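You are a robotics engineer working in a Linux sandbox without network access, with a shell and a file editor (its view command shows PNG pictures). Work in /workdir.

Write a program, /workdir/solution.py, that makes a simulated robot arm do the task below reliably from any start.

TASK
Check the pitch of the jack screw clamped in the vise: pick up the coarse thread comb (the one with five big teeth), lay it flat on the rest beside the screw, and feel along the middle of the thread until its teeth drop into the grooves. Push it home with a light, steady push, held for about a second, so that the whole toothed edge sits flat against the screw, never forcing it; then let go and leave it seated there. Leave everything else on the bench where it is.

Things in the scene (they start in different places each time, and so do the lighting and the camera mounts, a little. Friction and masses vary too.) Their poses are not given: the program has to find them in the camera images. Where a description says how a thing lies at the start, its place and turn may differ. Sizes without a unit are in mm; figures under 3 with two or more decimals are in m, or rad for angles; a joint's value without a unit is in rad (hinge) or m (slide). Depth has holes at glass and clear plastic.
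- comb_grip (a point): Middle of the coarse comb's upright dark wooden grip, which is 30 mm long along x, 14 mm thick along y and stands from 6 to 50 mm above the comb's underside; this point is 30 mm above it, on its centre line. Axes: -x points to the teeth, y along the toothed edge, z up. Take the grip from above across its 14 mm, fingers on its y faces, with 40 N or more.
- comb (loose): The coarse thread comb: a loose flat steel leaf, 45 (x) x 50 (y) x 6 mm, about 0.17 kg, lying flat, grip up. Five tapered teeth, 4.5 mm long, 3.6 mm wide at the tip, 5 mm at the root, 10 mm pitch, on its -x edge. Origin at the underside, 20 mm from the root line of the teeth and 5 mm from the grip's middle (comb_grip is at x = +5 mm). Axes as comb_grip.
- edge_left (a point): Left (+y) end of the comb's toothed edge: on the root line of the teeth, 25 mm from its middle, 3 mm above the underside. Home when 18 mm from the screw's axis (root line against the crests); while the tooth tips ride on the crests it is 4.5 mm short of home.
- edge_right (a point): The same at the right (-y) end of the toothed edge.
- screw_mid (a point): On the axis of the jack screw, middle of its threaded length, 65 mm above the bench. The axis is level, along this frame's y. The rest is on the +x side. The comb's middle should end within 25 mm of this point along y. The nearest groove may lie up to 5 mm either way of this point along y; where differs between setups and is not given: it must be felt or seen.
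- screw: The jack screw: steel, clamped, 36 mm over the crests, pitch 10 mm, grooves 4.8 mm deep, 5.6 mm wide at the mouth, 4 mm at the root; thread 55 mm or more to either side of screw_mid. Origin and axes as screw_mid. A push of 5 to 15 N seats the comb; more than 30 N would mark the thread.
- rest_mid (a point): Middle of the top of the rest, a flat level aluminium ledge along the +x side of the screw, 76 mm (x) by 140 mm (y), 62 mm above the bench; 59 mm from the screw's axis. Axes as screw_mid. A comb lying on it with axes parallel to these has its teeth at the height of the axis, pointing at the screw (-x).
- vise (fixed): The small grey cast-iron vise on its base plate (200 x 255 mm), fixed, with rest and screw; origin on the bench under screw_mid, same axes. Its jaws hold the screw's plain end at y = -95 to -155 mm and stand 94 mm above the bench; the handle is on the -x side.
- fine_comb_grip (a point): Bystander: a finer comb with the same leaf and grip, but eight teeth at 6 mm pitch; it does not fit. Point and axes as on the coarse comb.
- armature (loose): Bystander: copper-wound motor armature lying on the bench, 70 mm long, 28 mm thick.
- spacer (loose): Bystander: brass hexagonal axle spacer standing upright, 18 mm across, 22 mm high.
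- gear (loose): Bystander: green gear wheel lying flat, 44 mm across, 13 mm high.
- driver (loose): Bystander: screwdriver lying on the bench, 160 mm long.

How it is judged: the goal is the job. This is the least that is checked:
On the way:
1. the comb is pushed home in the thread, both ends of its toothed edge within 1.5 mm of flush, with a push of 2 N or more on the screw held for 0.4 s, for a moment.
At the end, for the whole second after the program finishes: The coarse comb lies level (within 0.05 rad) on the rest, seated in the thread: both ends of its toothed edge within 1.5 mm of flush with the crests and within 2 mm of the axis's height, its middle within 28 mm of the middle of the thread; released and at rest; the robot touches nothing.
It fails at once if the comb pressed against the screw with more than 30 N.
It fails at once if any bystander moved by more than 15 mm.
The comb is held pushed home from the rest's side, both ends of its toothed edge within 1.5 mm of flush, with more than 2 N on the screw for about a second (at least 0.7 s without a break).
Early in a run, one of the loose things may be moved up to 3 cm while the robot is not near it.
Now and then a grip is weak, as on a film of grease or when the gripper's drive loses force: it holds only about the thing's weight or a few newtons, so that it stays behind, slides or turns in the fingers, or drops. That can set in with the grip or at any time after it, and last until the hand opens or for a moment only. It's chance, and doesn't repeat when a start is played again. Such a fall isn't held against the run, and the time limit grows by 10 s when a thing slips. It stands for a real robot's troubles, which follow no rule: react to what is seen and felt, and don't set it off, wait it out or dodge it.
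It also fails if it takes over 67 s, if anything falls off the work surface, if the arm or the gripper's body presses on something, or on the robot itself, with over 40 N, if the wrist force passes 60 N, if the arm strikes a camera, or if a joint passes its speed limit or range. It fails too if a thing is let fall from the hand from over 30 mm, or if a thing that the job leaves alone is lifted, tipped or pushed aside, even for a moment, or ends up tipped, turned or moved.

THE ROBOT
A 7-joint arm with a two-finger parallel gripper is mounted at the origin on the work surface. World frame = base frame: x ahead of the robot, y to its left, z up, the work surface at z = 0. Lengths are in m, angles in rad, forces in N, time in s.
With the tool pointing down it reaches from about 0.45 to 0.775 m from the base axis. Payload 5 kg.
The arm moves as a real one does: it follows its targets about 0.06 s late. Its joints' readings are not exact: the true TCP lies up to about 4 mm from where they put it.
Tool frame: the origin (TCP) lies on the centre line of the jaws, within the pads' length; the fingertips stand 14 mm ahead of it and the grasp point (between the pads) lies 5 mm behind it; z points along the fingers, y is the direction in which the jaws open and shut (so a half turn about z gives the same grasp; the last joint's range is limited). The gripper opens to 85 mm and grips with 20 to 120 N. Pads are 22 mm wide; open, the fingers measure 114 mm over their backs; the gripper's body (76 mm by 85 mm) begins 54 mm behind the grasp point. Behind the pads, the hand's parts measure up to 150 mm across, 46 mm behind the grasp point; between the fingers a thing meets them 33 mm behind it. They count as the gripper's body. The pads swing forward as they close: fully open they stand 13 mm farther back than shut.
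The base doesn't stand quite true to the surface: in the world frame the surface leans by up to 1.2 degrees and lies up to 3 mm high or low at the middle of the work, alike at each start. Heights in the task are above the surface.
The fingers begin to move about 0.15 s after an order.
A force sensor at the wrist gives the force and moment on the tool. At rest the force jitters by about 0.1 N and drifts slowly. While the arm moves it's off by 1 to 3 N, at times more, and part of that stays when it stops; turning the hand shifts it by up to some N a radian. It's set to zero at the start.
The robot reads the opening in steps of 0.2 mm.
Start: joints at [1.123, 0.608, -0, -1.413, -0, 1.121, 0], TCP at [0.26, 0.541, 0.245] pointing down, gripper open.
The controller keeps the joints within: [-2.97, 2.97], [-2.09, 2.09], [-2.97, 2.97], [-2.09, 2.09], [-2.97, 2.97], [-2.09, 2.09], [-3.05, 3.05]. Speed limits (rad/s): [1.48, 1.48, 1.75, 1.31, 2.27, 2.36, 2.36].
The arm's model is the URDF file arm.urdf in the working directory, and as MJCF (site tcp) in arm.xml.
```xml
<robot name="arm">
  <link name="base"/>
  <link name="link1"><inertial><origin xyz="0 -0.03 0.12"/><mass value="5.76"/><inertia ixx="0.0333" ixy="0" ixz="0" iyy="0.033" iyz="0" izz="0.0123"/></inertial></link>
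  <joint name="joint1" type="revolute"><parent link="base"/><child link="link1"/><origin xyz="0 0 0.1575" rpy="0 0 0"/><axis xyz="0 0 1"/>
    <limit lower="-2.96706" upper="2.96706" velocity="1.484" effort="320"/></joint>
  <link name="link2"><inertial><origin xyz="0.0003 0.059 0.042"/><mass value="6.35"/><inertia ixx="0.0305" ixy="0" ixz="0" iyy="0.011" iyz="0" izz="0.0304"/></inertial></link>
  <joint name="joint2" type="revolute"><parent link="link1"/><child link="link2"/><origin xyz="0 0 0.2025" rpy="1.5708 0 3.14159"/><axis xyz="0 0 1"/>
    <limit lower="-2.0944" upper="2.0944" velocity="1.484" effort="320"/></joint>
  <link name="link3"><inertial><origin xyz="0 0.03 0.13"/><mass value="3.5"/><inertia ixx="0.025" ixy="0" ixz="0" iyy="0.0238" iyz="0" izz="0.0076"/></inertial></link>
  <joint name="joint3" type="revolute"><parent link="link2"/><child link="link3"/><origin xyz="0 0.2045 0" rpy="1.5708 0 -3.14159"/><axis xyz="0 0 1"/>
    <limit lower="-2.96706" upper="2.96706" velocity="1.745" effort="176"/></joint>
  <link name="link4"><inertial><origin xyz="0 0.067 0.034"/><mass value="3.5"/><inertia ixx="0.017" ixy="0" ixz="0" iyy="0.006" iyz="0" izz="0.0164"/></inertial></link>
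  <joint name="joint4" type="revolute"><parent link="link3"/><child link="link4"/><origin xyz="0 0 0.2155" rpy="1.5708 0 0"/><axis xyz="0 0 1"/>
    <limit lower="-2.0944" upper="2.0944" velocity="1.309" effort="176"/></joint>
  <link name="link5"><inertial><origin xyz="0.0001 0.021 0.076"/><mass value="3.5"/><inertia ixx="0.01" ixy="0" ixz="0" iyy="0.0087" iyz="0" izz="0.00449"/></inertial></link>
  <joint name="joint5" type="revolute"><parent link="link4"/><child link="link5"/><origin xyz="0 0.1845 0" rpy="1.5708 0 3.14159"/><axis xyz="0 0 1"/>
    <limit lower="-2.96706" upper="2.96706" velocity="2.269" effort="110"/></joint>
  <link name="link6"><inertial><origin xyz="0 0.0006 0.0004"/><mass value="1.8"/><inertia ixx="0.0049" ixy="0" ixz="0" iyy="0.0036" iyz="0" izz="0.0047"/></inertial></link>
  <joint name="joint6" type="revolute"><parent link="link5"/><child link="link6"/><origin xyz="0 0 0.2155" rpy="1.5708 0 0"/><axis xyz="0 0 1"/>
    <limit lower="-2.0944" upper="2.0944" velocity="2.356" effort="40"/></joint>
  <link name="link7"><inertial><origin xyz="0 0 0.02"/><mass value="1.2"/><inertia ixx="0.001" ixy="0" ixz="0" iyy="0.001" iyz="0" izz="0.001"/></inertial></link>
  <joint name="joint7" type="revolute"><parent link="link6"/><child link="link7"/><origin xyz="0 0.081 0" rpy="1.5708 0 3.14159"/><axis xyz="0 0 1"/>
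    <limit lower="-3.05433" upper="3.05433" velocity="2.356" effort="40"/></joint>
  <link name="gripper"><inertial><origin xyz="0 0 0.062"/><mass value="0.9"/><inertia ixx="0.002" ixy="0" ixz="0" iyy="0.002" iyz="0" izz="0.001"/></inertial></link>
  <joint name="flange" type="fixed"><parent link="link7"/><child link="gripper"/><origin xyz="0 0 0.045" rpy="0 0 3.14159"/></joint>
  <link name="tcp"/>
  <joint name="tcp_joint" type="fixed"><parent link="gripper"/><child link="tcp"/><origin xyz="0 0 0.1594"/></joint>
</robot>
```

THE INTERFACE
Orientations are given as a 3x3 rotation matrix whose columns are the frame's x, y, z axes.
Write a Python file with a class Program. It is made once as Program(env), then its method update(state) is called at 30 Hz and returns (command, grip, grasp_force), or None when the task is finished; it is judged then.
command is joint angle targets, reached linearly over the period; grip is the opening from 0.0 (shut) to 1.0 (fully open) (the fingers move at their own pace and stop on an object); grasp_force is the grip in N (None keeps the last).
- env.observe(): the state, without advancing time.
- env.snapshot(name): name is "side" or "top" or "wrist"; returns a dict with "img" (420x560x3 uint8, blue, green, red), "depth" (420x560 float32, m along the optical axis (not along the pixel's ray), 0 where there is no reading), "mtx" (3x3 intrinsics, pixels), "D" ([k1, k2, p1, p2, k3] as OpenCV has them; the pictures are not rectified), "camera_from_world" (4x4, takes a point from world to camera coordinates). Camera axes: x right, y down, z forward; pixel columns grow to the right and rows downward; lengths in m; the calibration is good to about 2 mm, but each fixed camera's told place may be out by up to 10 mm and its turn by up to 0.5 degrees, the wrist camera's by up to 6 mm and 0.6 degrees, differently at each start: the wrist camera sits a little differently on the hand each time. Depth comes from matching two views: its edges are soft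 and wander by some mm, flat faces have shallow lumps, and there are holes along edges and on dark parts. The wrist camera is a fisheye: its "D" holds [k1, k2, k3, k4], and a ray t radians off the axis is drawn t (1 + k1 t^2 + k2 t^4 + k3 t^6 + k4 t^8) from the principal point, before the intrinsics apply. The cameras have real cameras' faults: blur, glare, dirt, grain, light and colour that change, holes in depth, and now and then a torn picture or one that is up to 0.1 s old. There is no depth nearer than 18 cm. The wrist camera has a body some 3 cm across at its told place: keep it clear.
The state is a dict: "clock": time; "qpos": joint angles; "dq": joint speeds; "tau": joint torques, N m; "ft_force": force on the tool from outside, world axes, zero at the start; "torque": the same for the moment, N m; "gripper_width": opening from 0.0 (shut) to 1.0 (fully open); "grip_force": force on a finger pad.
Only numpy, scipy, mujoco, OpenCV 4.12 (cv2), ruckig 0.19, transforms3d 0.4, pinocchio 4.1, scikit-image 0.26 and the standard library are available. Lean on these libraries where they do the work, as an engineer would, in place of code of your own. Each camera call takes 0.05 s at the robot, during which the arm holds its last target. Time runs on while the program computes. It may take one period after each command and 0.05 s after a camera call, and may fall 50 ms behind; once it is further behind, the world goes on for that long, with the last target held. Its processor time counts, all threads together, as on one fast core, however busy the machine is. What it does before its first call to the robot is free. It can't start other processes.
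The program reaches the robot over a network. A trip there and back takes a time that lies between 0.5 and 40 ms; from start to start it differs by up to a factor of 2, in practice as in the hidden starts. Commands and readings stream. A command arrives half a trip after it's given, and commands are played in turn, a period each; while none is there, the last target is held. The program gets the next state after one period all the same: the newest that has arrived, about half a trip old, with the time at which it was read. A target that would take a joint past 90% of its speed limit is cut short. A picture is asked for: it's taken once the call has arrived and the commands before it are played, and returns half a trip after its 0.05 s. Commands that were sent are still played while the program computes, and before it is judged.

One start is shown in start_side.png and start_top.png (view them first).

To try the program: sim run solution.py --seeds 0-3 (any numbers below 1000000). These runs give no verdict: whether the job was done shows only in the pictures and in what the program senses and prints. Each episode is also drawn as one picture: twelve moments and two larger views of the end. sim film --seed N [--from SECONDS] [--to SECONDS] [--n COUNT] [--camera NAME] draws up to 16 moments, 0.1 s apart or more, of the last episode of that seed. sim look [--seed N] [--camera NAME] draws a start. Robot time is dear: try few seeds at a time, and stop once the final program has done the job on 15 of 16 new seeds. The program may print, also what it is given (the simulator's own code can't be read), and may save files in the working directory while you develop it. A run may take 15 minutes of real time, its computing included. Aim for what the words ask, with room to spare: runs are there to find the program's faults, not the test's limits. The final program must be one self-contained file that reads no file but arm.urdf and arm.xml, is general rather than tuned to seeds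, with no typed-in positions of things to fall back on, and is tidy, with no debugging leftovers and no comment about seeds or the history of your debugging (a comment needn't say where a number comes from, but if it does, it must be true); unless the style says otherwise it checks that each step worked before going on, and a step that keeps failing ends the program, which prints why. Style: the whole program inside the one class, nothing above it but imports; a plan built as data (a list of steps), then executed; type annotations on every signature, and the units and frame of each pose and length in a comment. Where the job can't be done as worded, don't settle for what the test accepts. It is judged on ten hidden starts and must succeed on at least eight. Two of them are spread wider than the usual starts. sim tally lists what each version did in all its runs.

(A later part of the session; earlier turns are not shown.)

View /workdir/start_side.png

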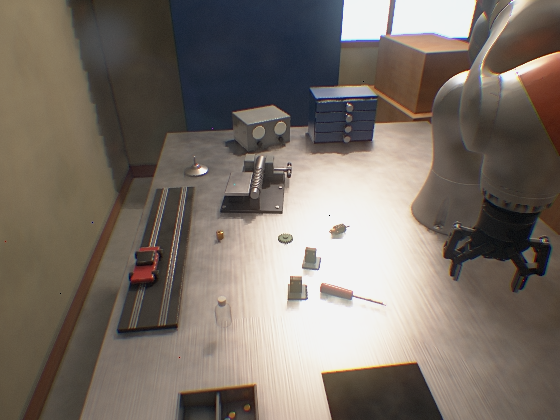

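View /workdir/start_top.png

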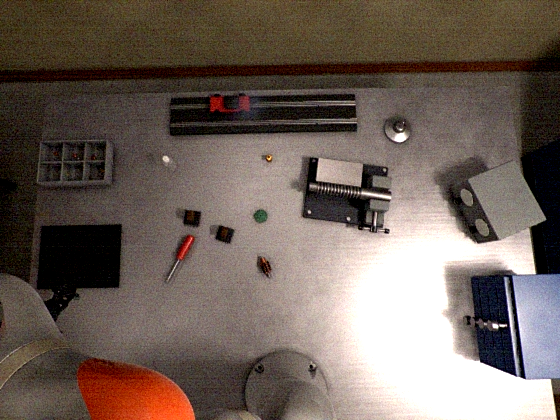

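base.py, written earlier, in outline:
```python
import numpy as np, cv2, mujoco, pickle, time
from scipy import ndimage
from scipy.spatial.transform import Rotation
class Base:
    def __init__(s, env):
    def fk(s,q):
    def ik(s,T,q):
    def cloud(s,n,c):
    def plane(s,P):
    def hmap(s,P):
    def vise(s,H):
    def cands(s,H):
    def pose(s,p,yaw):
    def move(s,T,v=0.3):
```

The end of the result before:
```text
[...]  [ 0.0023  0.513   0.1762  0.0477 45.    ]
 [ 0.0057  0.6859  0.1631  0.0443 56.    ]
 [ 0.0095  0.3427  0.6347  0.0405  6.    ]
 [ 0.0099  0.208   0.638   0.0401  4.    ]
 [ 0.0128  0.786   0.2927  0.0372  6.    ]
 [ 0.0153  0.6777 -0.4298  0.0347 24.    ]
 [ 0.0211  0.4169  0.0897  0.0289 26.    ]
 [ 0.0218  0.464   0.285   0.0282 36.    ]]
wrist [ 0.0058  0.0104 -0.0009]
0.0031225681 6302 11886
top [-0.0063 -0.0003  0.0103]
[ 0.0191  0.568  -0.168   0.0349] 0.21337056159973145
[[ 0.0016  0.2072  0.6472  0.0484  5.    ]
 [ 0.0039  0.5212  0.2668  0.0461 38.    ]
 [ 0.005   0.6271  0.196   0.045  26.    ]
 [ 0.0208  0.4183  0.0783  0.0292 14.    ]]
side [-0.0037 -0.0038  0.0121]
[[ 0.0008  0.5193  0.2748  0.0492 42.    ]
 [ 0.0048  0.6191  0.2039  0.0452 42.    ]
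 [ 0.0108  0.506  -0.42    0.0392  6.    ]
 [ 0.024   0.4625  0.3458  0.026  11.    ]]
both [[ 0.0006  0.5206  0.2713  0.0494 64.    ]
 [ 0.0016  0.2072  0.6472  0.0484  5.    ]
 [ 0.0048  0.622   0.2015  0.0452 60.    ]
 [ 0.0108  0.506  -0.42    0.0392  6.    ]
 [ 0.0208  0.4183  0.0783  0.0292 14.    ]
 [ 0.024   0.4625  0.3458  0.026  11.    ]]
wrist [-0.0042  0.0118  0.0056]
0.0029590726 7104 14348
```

```bash
cd /workdir; cat base.py > cap1.py; cat >> cap1.py <<'E'
class Program(Base):
    def view(s,p,yaw,h):
        T=s.pose([0,0,0],yaw); T[:3,3]=np.r_[p,h]-T[:3,:3]@[.0669,.0215,-.129]
        r=np.hypot(*T[:2,3]); T[:2,3]*=np.clip(r,.425,.77)/r
        return T
    def snap(s,tag):
        c=s.env.snapshot('wrist'); c['st']=s.env.observe(); c['T']=s.fk(c['st']['qpos']); c['tag']=tag; s.log.setdefault('w',[]).append(c)
    def run(s):
        for n in ['top','side']: s.log[n]=s.env.snapshot(n)
        Ht,Hs=[s.hmap(s.cloud(n,s.log[n])) for n in ['top','side']]
        v=s.vise(Ht); a=s.cands(Ht); b=s.cands(Hs)
        c=[x for x in a if any(np.hypot(x[1]-y[1],x[2]-y[2])<.04 for y in b)][:2]
        s.log['c']=c; s.log['v']=v
        for i,x in enumerate(c):
            th=np.arctan2(x[2],x[1])
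            for dy in ([1.3,-.7] if i==0 else [-.7,1.3]):
                yield from s.move(s.view(x[1:3],th+dy,0.25)); s.snap(('c',i,dy))
        yield from s.move(s.view(x[1:3],th,0.3))
        p=np.array(v[1:3])+.04*np.array([np.cos(v[3]),np.sin(v[3])])
        s.grip=0.5
        yield from s.move(s.view(p,v[3],0.30)); s.snap(('v',0))
        s.grip=0.
        yield from s.move(s.view(p,v[3]+1.2,0.28)); s.snap(('v',1))
        f=f'/workdir/data/s1_{v[1]:.3f}_{v[2]:.3f}.pkl'; pickle.dump(s.log,open(f,'wb')); print(f)
E
sim run cap1.py --seeds 1-3; python3 -c "
import pickle,glob,cv2,numpy as np
for i,f in enumerate(sorted(glob.glob('data/s1_*'))):
    w=pickle.load(open(f,'rb'))['w']; im=[c['img'] for c in w]
    cv2.imwrite(f'm{i}.png',np.vstack([np.hstack(im[:3]),np.hstack(im[3:])]))
"
```

View /workdir/m0.png

View /workdir/m1.png

View /workdir/m2.png

```text
seed 1: ran (16.14 s, 0.33 s of it while the program computed)
  peaks (forces smoothed over 0.04 s; joint_speed as a share of its limit): {'wrist_N': 9.24, 'joint_speed': 0.9}
  printed:
    /workdir/data/s1_0.584_-0.132.pkl
seed 2: ran (15.92 s, 0.33 s of it while the program computed)
  peaks (forces smoothed over 0.04 s; joint_speed as a share of its limit): {'wrist_N': 6.75, 'joint_speed': 0.9}
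  printed:
    /workdir/data/s1_0.436_-0.228.pkl
seed 3: ran (15.47 s, 0.33 s of it while the program computed)
  peaks (forces smoothed over 0.04 s; joint_speed as a share of its limit): {'wrist_N': 4.07, 'joint_speed': 0.78}
  printed:
    /workdir/data/s1_0.568_-0.168.pkl
seed 1 drawn, picture: /workdir/pics/film_7_1.png
seed 2 drawn, picture: /workdir/pics/film_7_2.png
seed 3 drawn, picture: /workdir/pics/film_7_3.png
3 run
```

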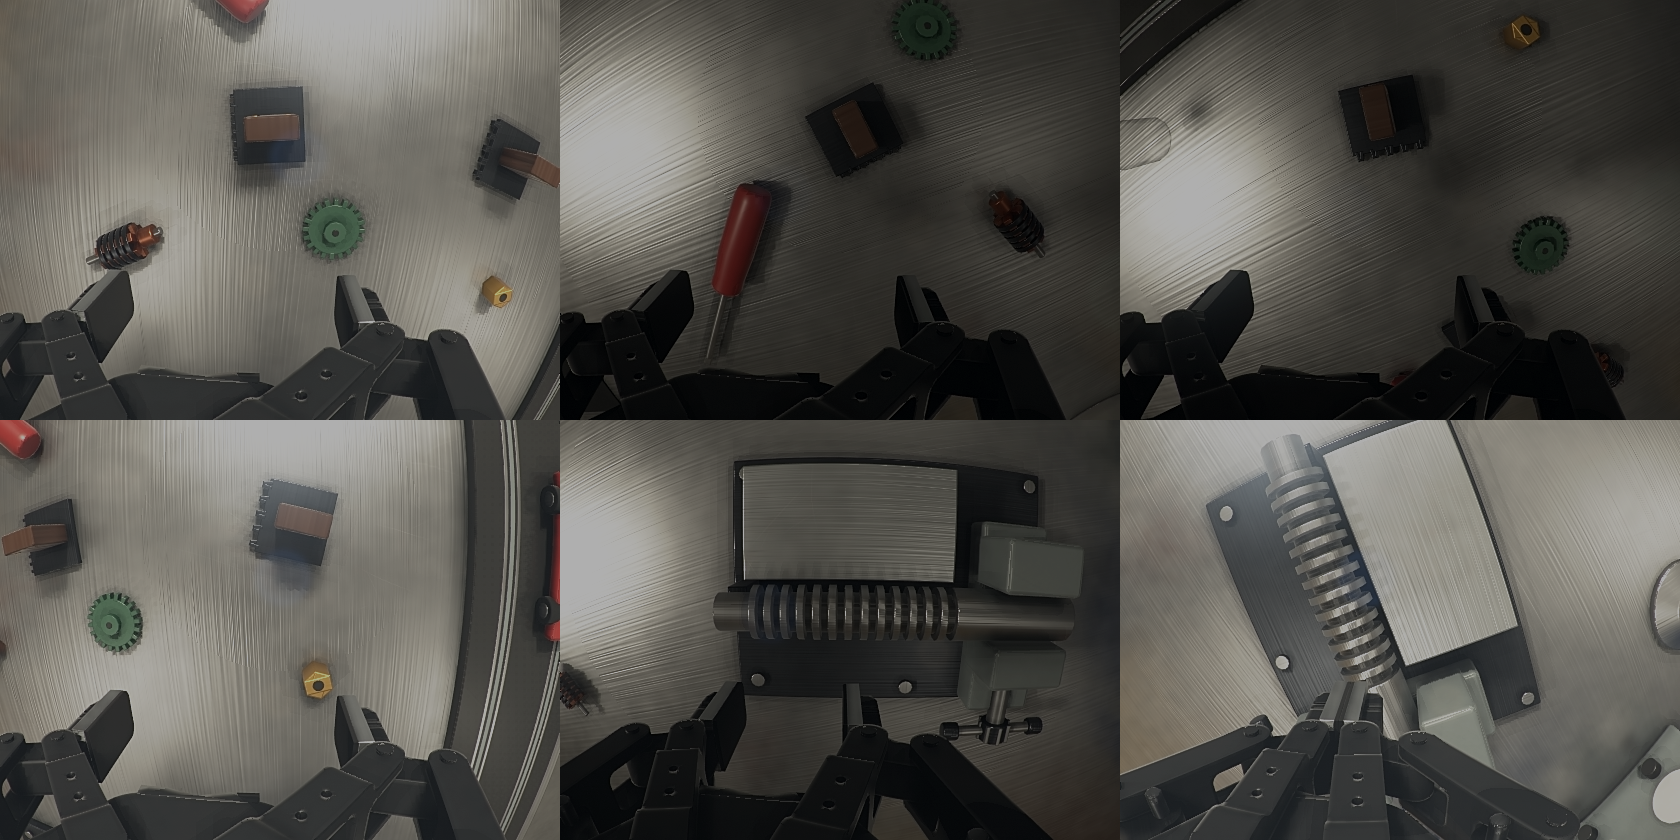

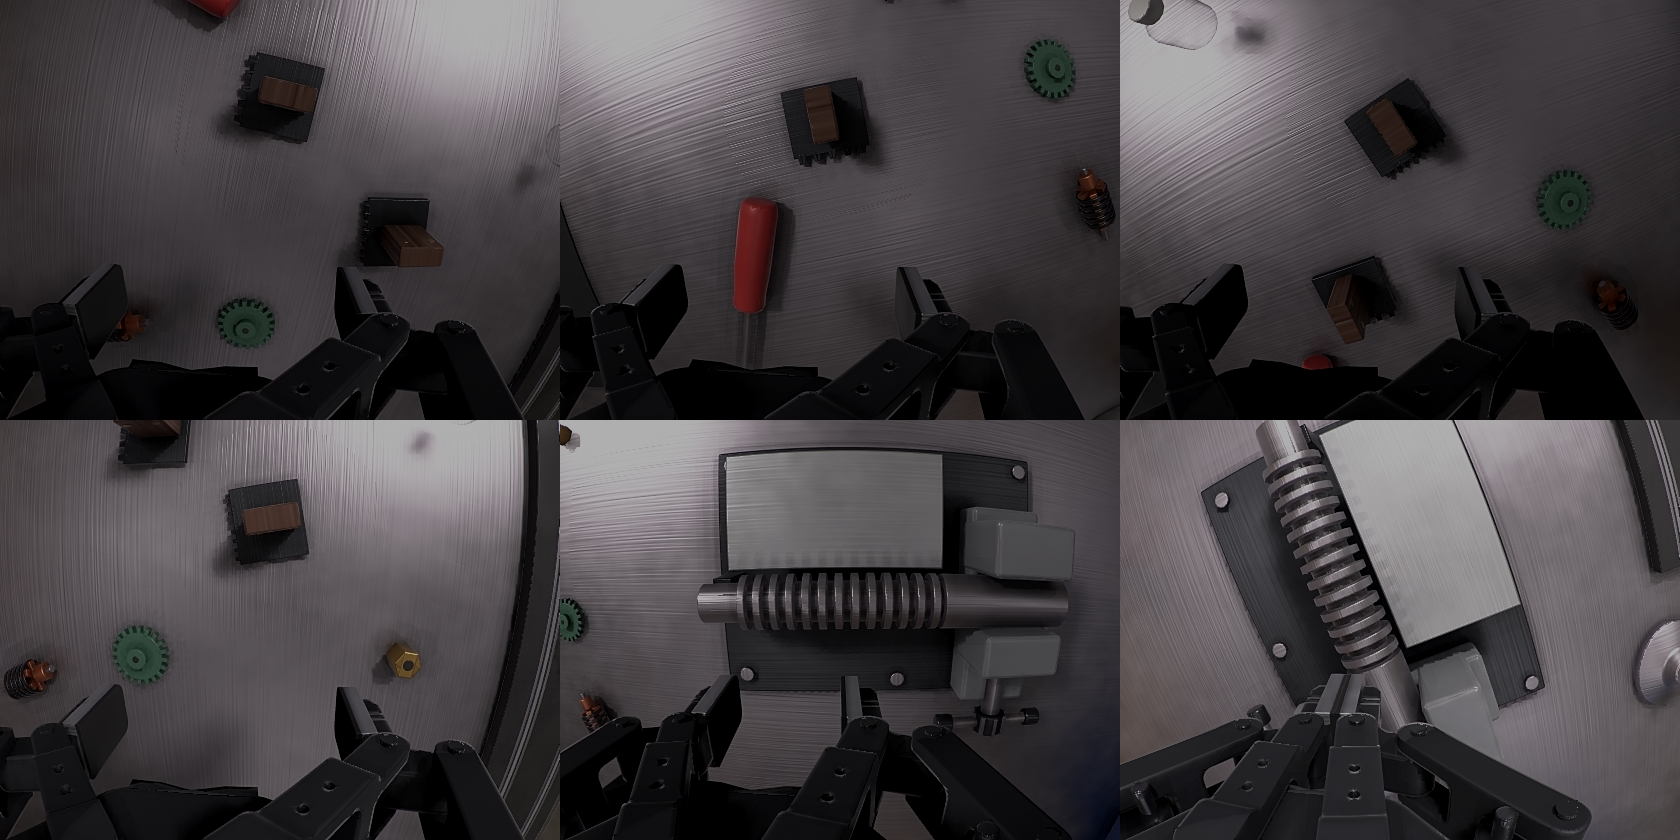

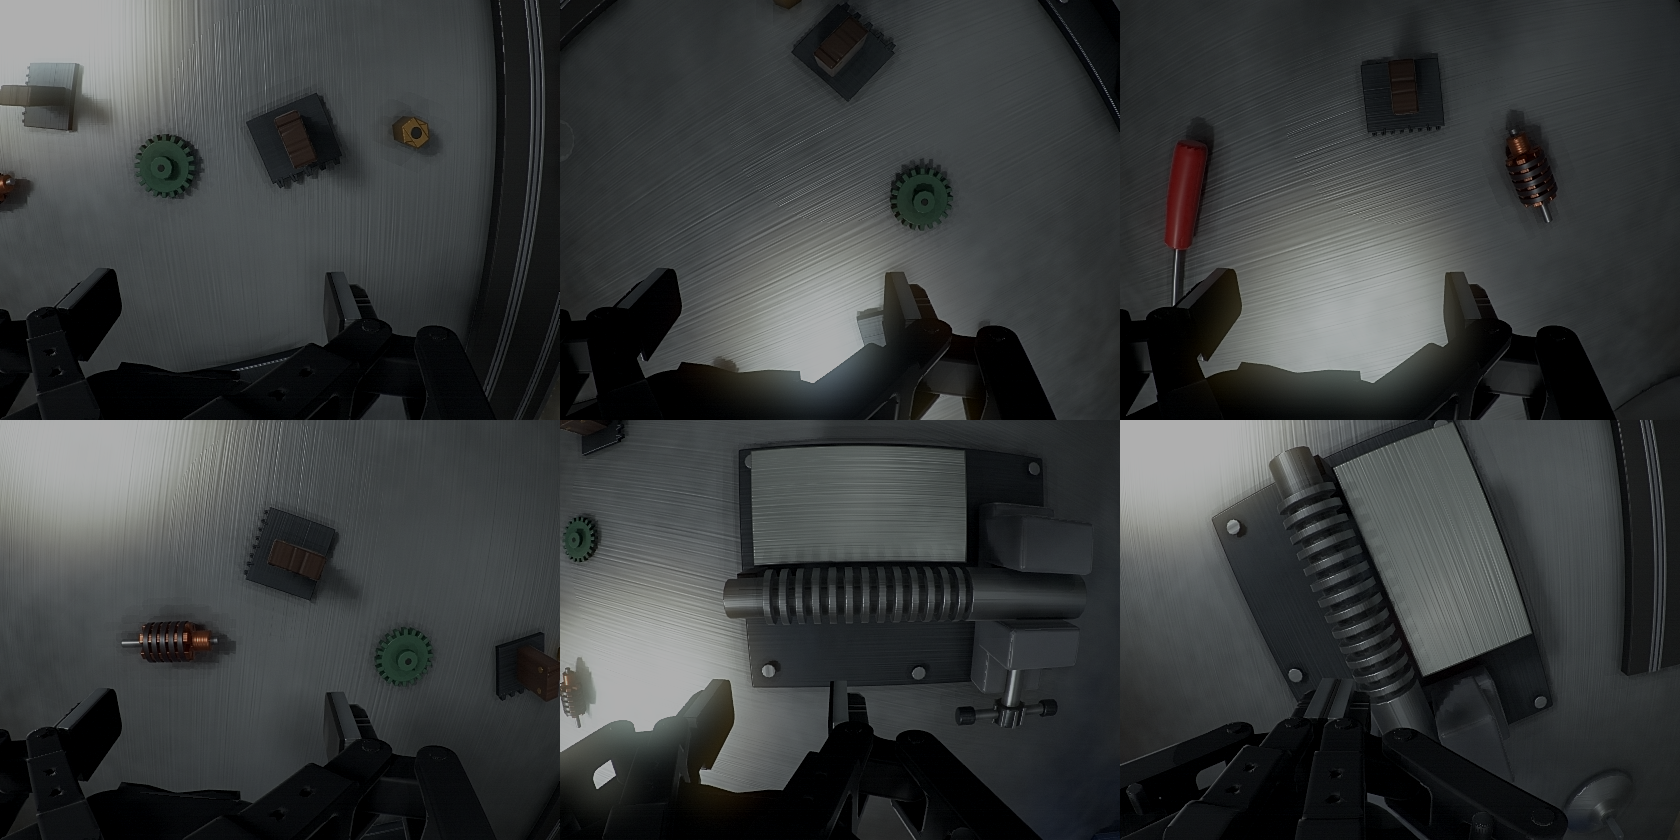

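```bash
cd /workdir; cat > an2.py <<'E'
from base import *
import glob
np.set_printoptions(precision=4,suppress=True)
b=Base(None); rows=[]
def proj(c,P):
    C=c['camera_from_world']; Q=P@C[:3,:3].T+C[:3,3]
    return cv2.fisheye.distortPoints((Q[:,:2]/Q[:,2:]).reshape(-1,1,2),np.array(c['mtx']),np.array(c['D'],float)).reshape(-1,2)
for f in sorted(glob.glob('data/s1_*')):
    L=pickle.load(open(f,'rb')); r1=[];r2=[]
    for c in L['w']:
        P=b.cloud('wrist',c); print(c['tag'],b.plane(P),c['st']['qpos'],c['st']['ft_force'],c['st']['torque'])
        if c['tag'][0]!='c': continue
        x=L['c'][c['tag'][1]]; u=proj(c,np.array([[x[1],x[2],0.]]))[0].astype(int)
        im=cv2.getRectSubPix(c['img'],(140,140),tuple(map(float,u))).astype(float); im=(255*(im/im.max())**.5).astype(np.uint8)
        r1.append(cv2.resize(im,None,fx=2.5,fy=2.5,interpolation=cv2.INTER_CUBIC))
        z=np.full(420*560,-1.); z[c['depth'].ravel()>0]=P[:,2]; z=z.reshape(420,560)
        d=cv2.applyColorMap(np.clip((z+0.01)/0.07*255,0,255).astype(np.uint8),cv2.COLORMAP_TURBO); d[z==-1]=0
        r2.append(cv2.resize(cv2.getRectSubPix(d,(140,140),tuple(map(float,u))),None,fx=2.5,fy=2.5,interpolation=0))
    rows+=[np.hstack(r1),np.hstack(r2)]
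cv2.imwrite('m.png',np.vstack(rows))
E
python3 an2.py
```

View /workdir/m.png

View /workdir/pics/film_7_1.png

```text
('c', 0, 1.3) [ 0.0042  0.0034 -0.0004] [ 0.2269  0.6181  0.     -1.7853 -0.      0.7382 -1.4148] [-0.0965  0.3042  0.0026] [ 0.0036 -0.018   0.0094]
('c', 0, -0.7) [-0.001   0.0009  0.0031] [ 0.4578  0.6204  0.     -1.7809 -0.      0.7402  0.8161] [-0.3227 -0.2634 -0.1116] [0.0017 0.0028 0.004 ]
('c', 1, -0.7) [-0.0011 -0.0002  0.0033] [ 0.3245  0.9039  0.     -1.2296 -0.      1.0081  0.7892] [-0.7188 -0.1594 -0.0674] [-0.0041 -0.0129 -0.0173]
('c', 1, 1.3) [ 0.0044  0.0022 -0.0012] [ 0.1471  0.901   0.     -1.2354 -0.      1.0052 -1.3881] [0.1096 0.2235 0.2513] [ 0.0061  0.0127 -0.0096]
('v', 0) [-0.0035 -0.0045  0.0014] [-0.4502  0.4401  0.     -1.9187 -0.      0.7828 -0.2059] [-0.4911 -0.2618 -0.0871] [ 0.0022  0.0073 -0.0014]
('v', 1) [ 0.0002 -0.0034 -0.0004] [-0.5893  0.5501  0.     -1.8019 -0.      0.7896 -1.545 ] [-0.047   0.1053  0.0861] [-0.0034  0.006   0.0023]
('c', 0, 1.3) [-0.0041 -0.0001  0.009 ] [ 0.3663  0.6808  0.     -1.6653 -0.      0.7955 -1.4069] [-0.2041  0.1443 -0.2785] [-0.004   0.0205 -0.0189]
('c', 0, -0.7) [-0.0014  0.0113  0.0049] [ 0.5814  0.6831  0.     -1.6608  0.      0.7977  0.8082] [-0.1939 -0.7017 -0.0536] [ 0.0006 -0.0124  0.0114]
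('c', 1, -0.7) [-0.0002  0.0101  0.0047] [ 0.3987  0.8114 -0.     -1.4115 -0.      0.9187  0.7958] [-0.2398 -0.5541 -0.2285] [-0.0146  0.0007 -0.0138]
('c', 1, 1.3) [-0.0049 -0.0005  0.0094] [ 0.2083  0.8088  0.     -1.4166 -0.      0.9162 -1.3947] [-0.2995  0.1382 -0.3787] [-0.0167  0.0143  0.001 ]
('v', 0) [-0.0046  0.0051  0.0084] [-0.2664  0.6204  0.     -1.6106 -0.      0.9106 -0.3013] [ 0.0929 -0.3842 -0.2343] [-0.0144 -0.0022 -0.0101]
('v', 1) [-0.0078 -0.0015  0.0089] [-0.375   0.7402  0.     -1.4546 -0.      0.9468 -1.61  ] [-0.2007  0.054  -0.106 ] [ 0.0007  0.0031 -0.0038]
('c', 0, 1.3) [-0.0031 -0.0003  0.0059] [ 0.131   0.8301 -0.     -1.3749 -0.      0.9366 -1.393 ] [ 0.2817  0.7308 -0.0312] [-0.0016 -0.0023  0.0107]
('c', 0, -0.7) [-0.0004  0.0073  0.0034] [ 0.3181  0.8328 -0.     -1.3696 -0.      0.9392  0.7941] [-1.9077  0.354   0.0658] [ 0.0016 -0.0095 -0.0192]
('c', 1, -0.7) [-0.0015  0.0089  0.0037] [ 0.5128  0.558  -0.     -1.8991 -0.      0.6845  0.8256] [-1.6703  0.1603 -0.0573] [-0.0063  0.0156 -0.0132]
('c', 1, 1.3) [-0.0027  0.0002  0.0056] [ 0.263   0.5558 -0.     -1.9032 -0.      0.6826 -1.4242] [ 0.6405  0.7407 -0.0825] [ 0.0036 -0.0113 -0.0154]
('v', 0) [-0.0043  0.0024  0.0058] [-0.2097  0.6298 -0.     -1.594  -0.      0.9178 -0.4541] [-1.1713 -0.0904  0.1477] [-0.0284 -0.0037 -0.0022]
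('v', 1) [-0.0048 -0.0025  0.0052] [-0.3039  0.767   0.     -1.4042 -0.      0.9704 -1.7482] [ 0.2872  0.4604 -0.0329] [-0.0013 -0.0187  0.0037]
```

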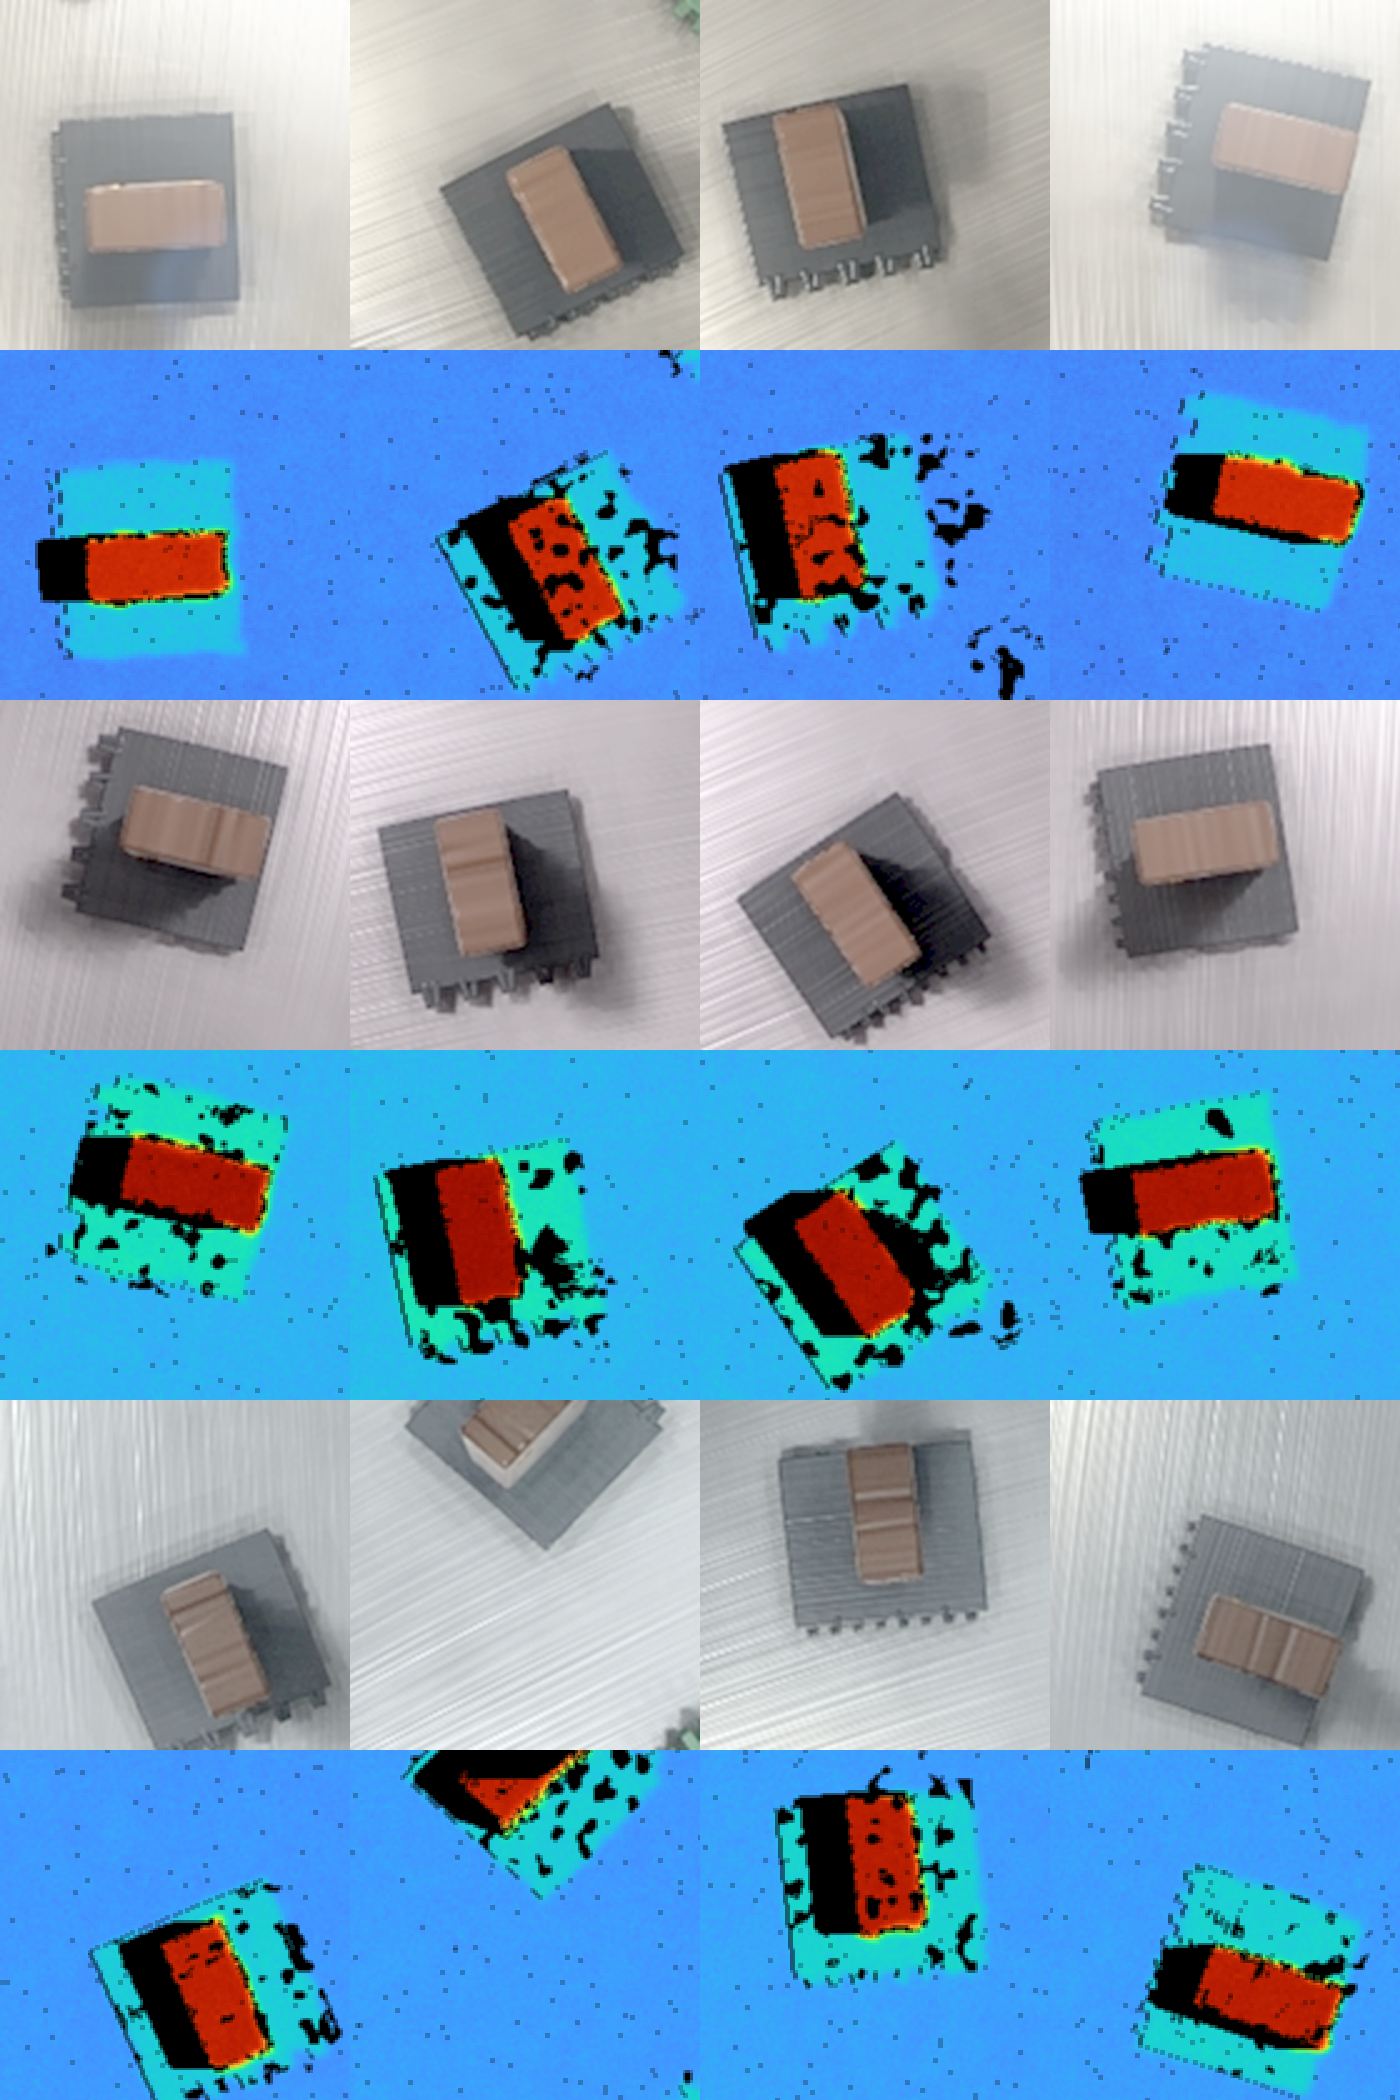

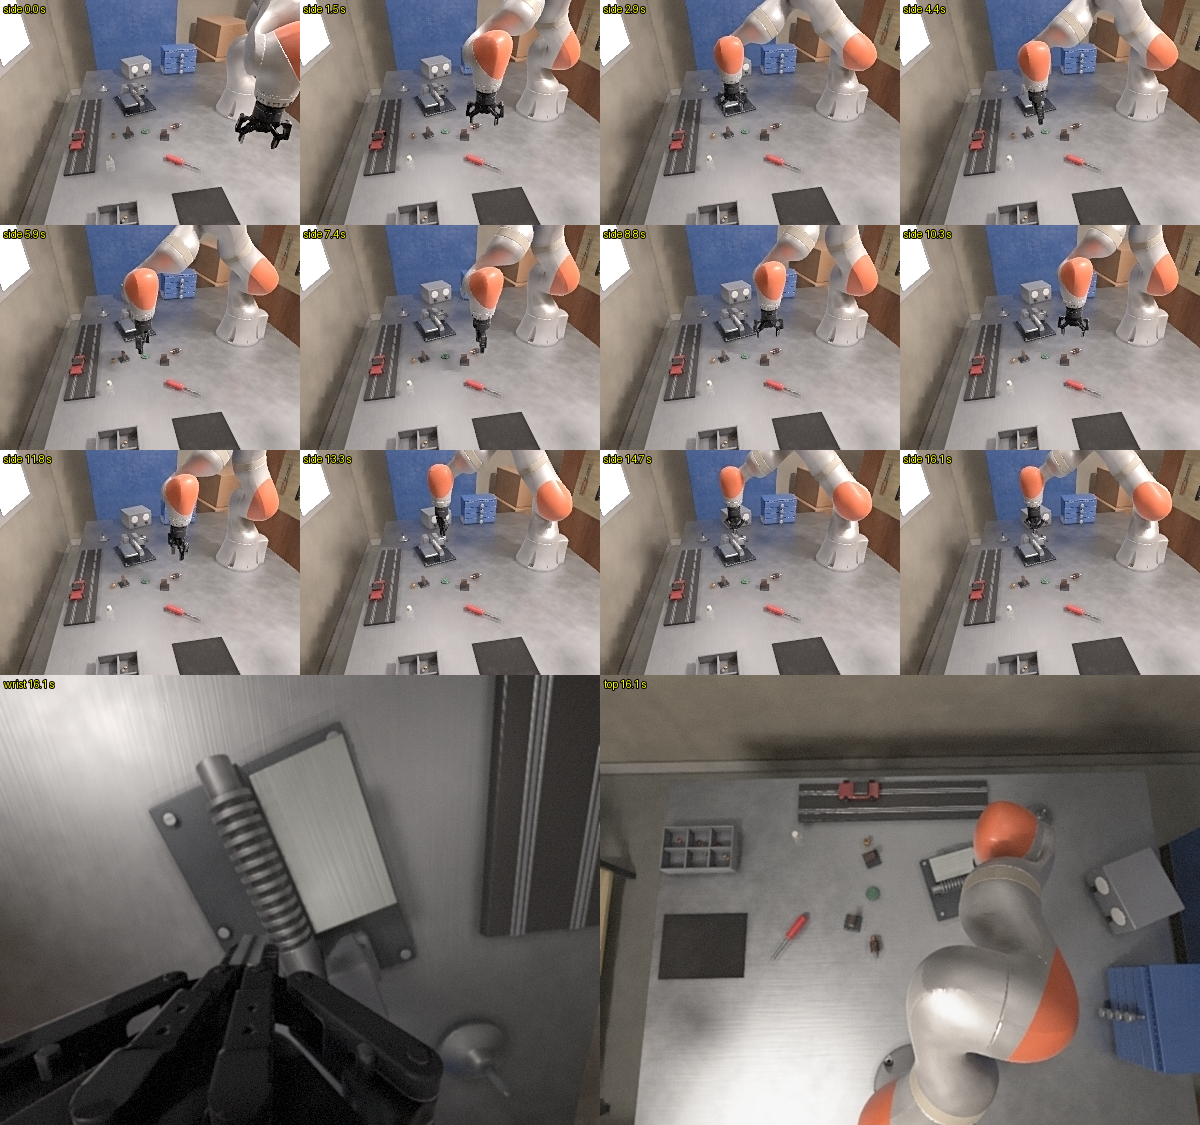

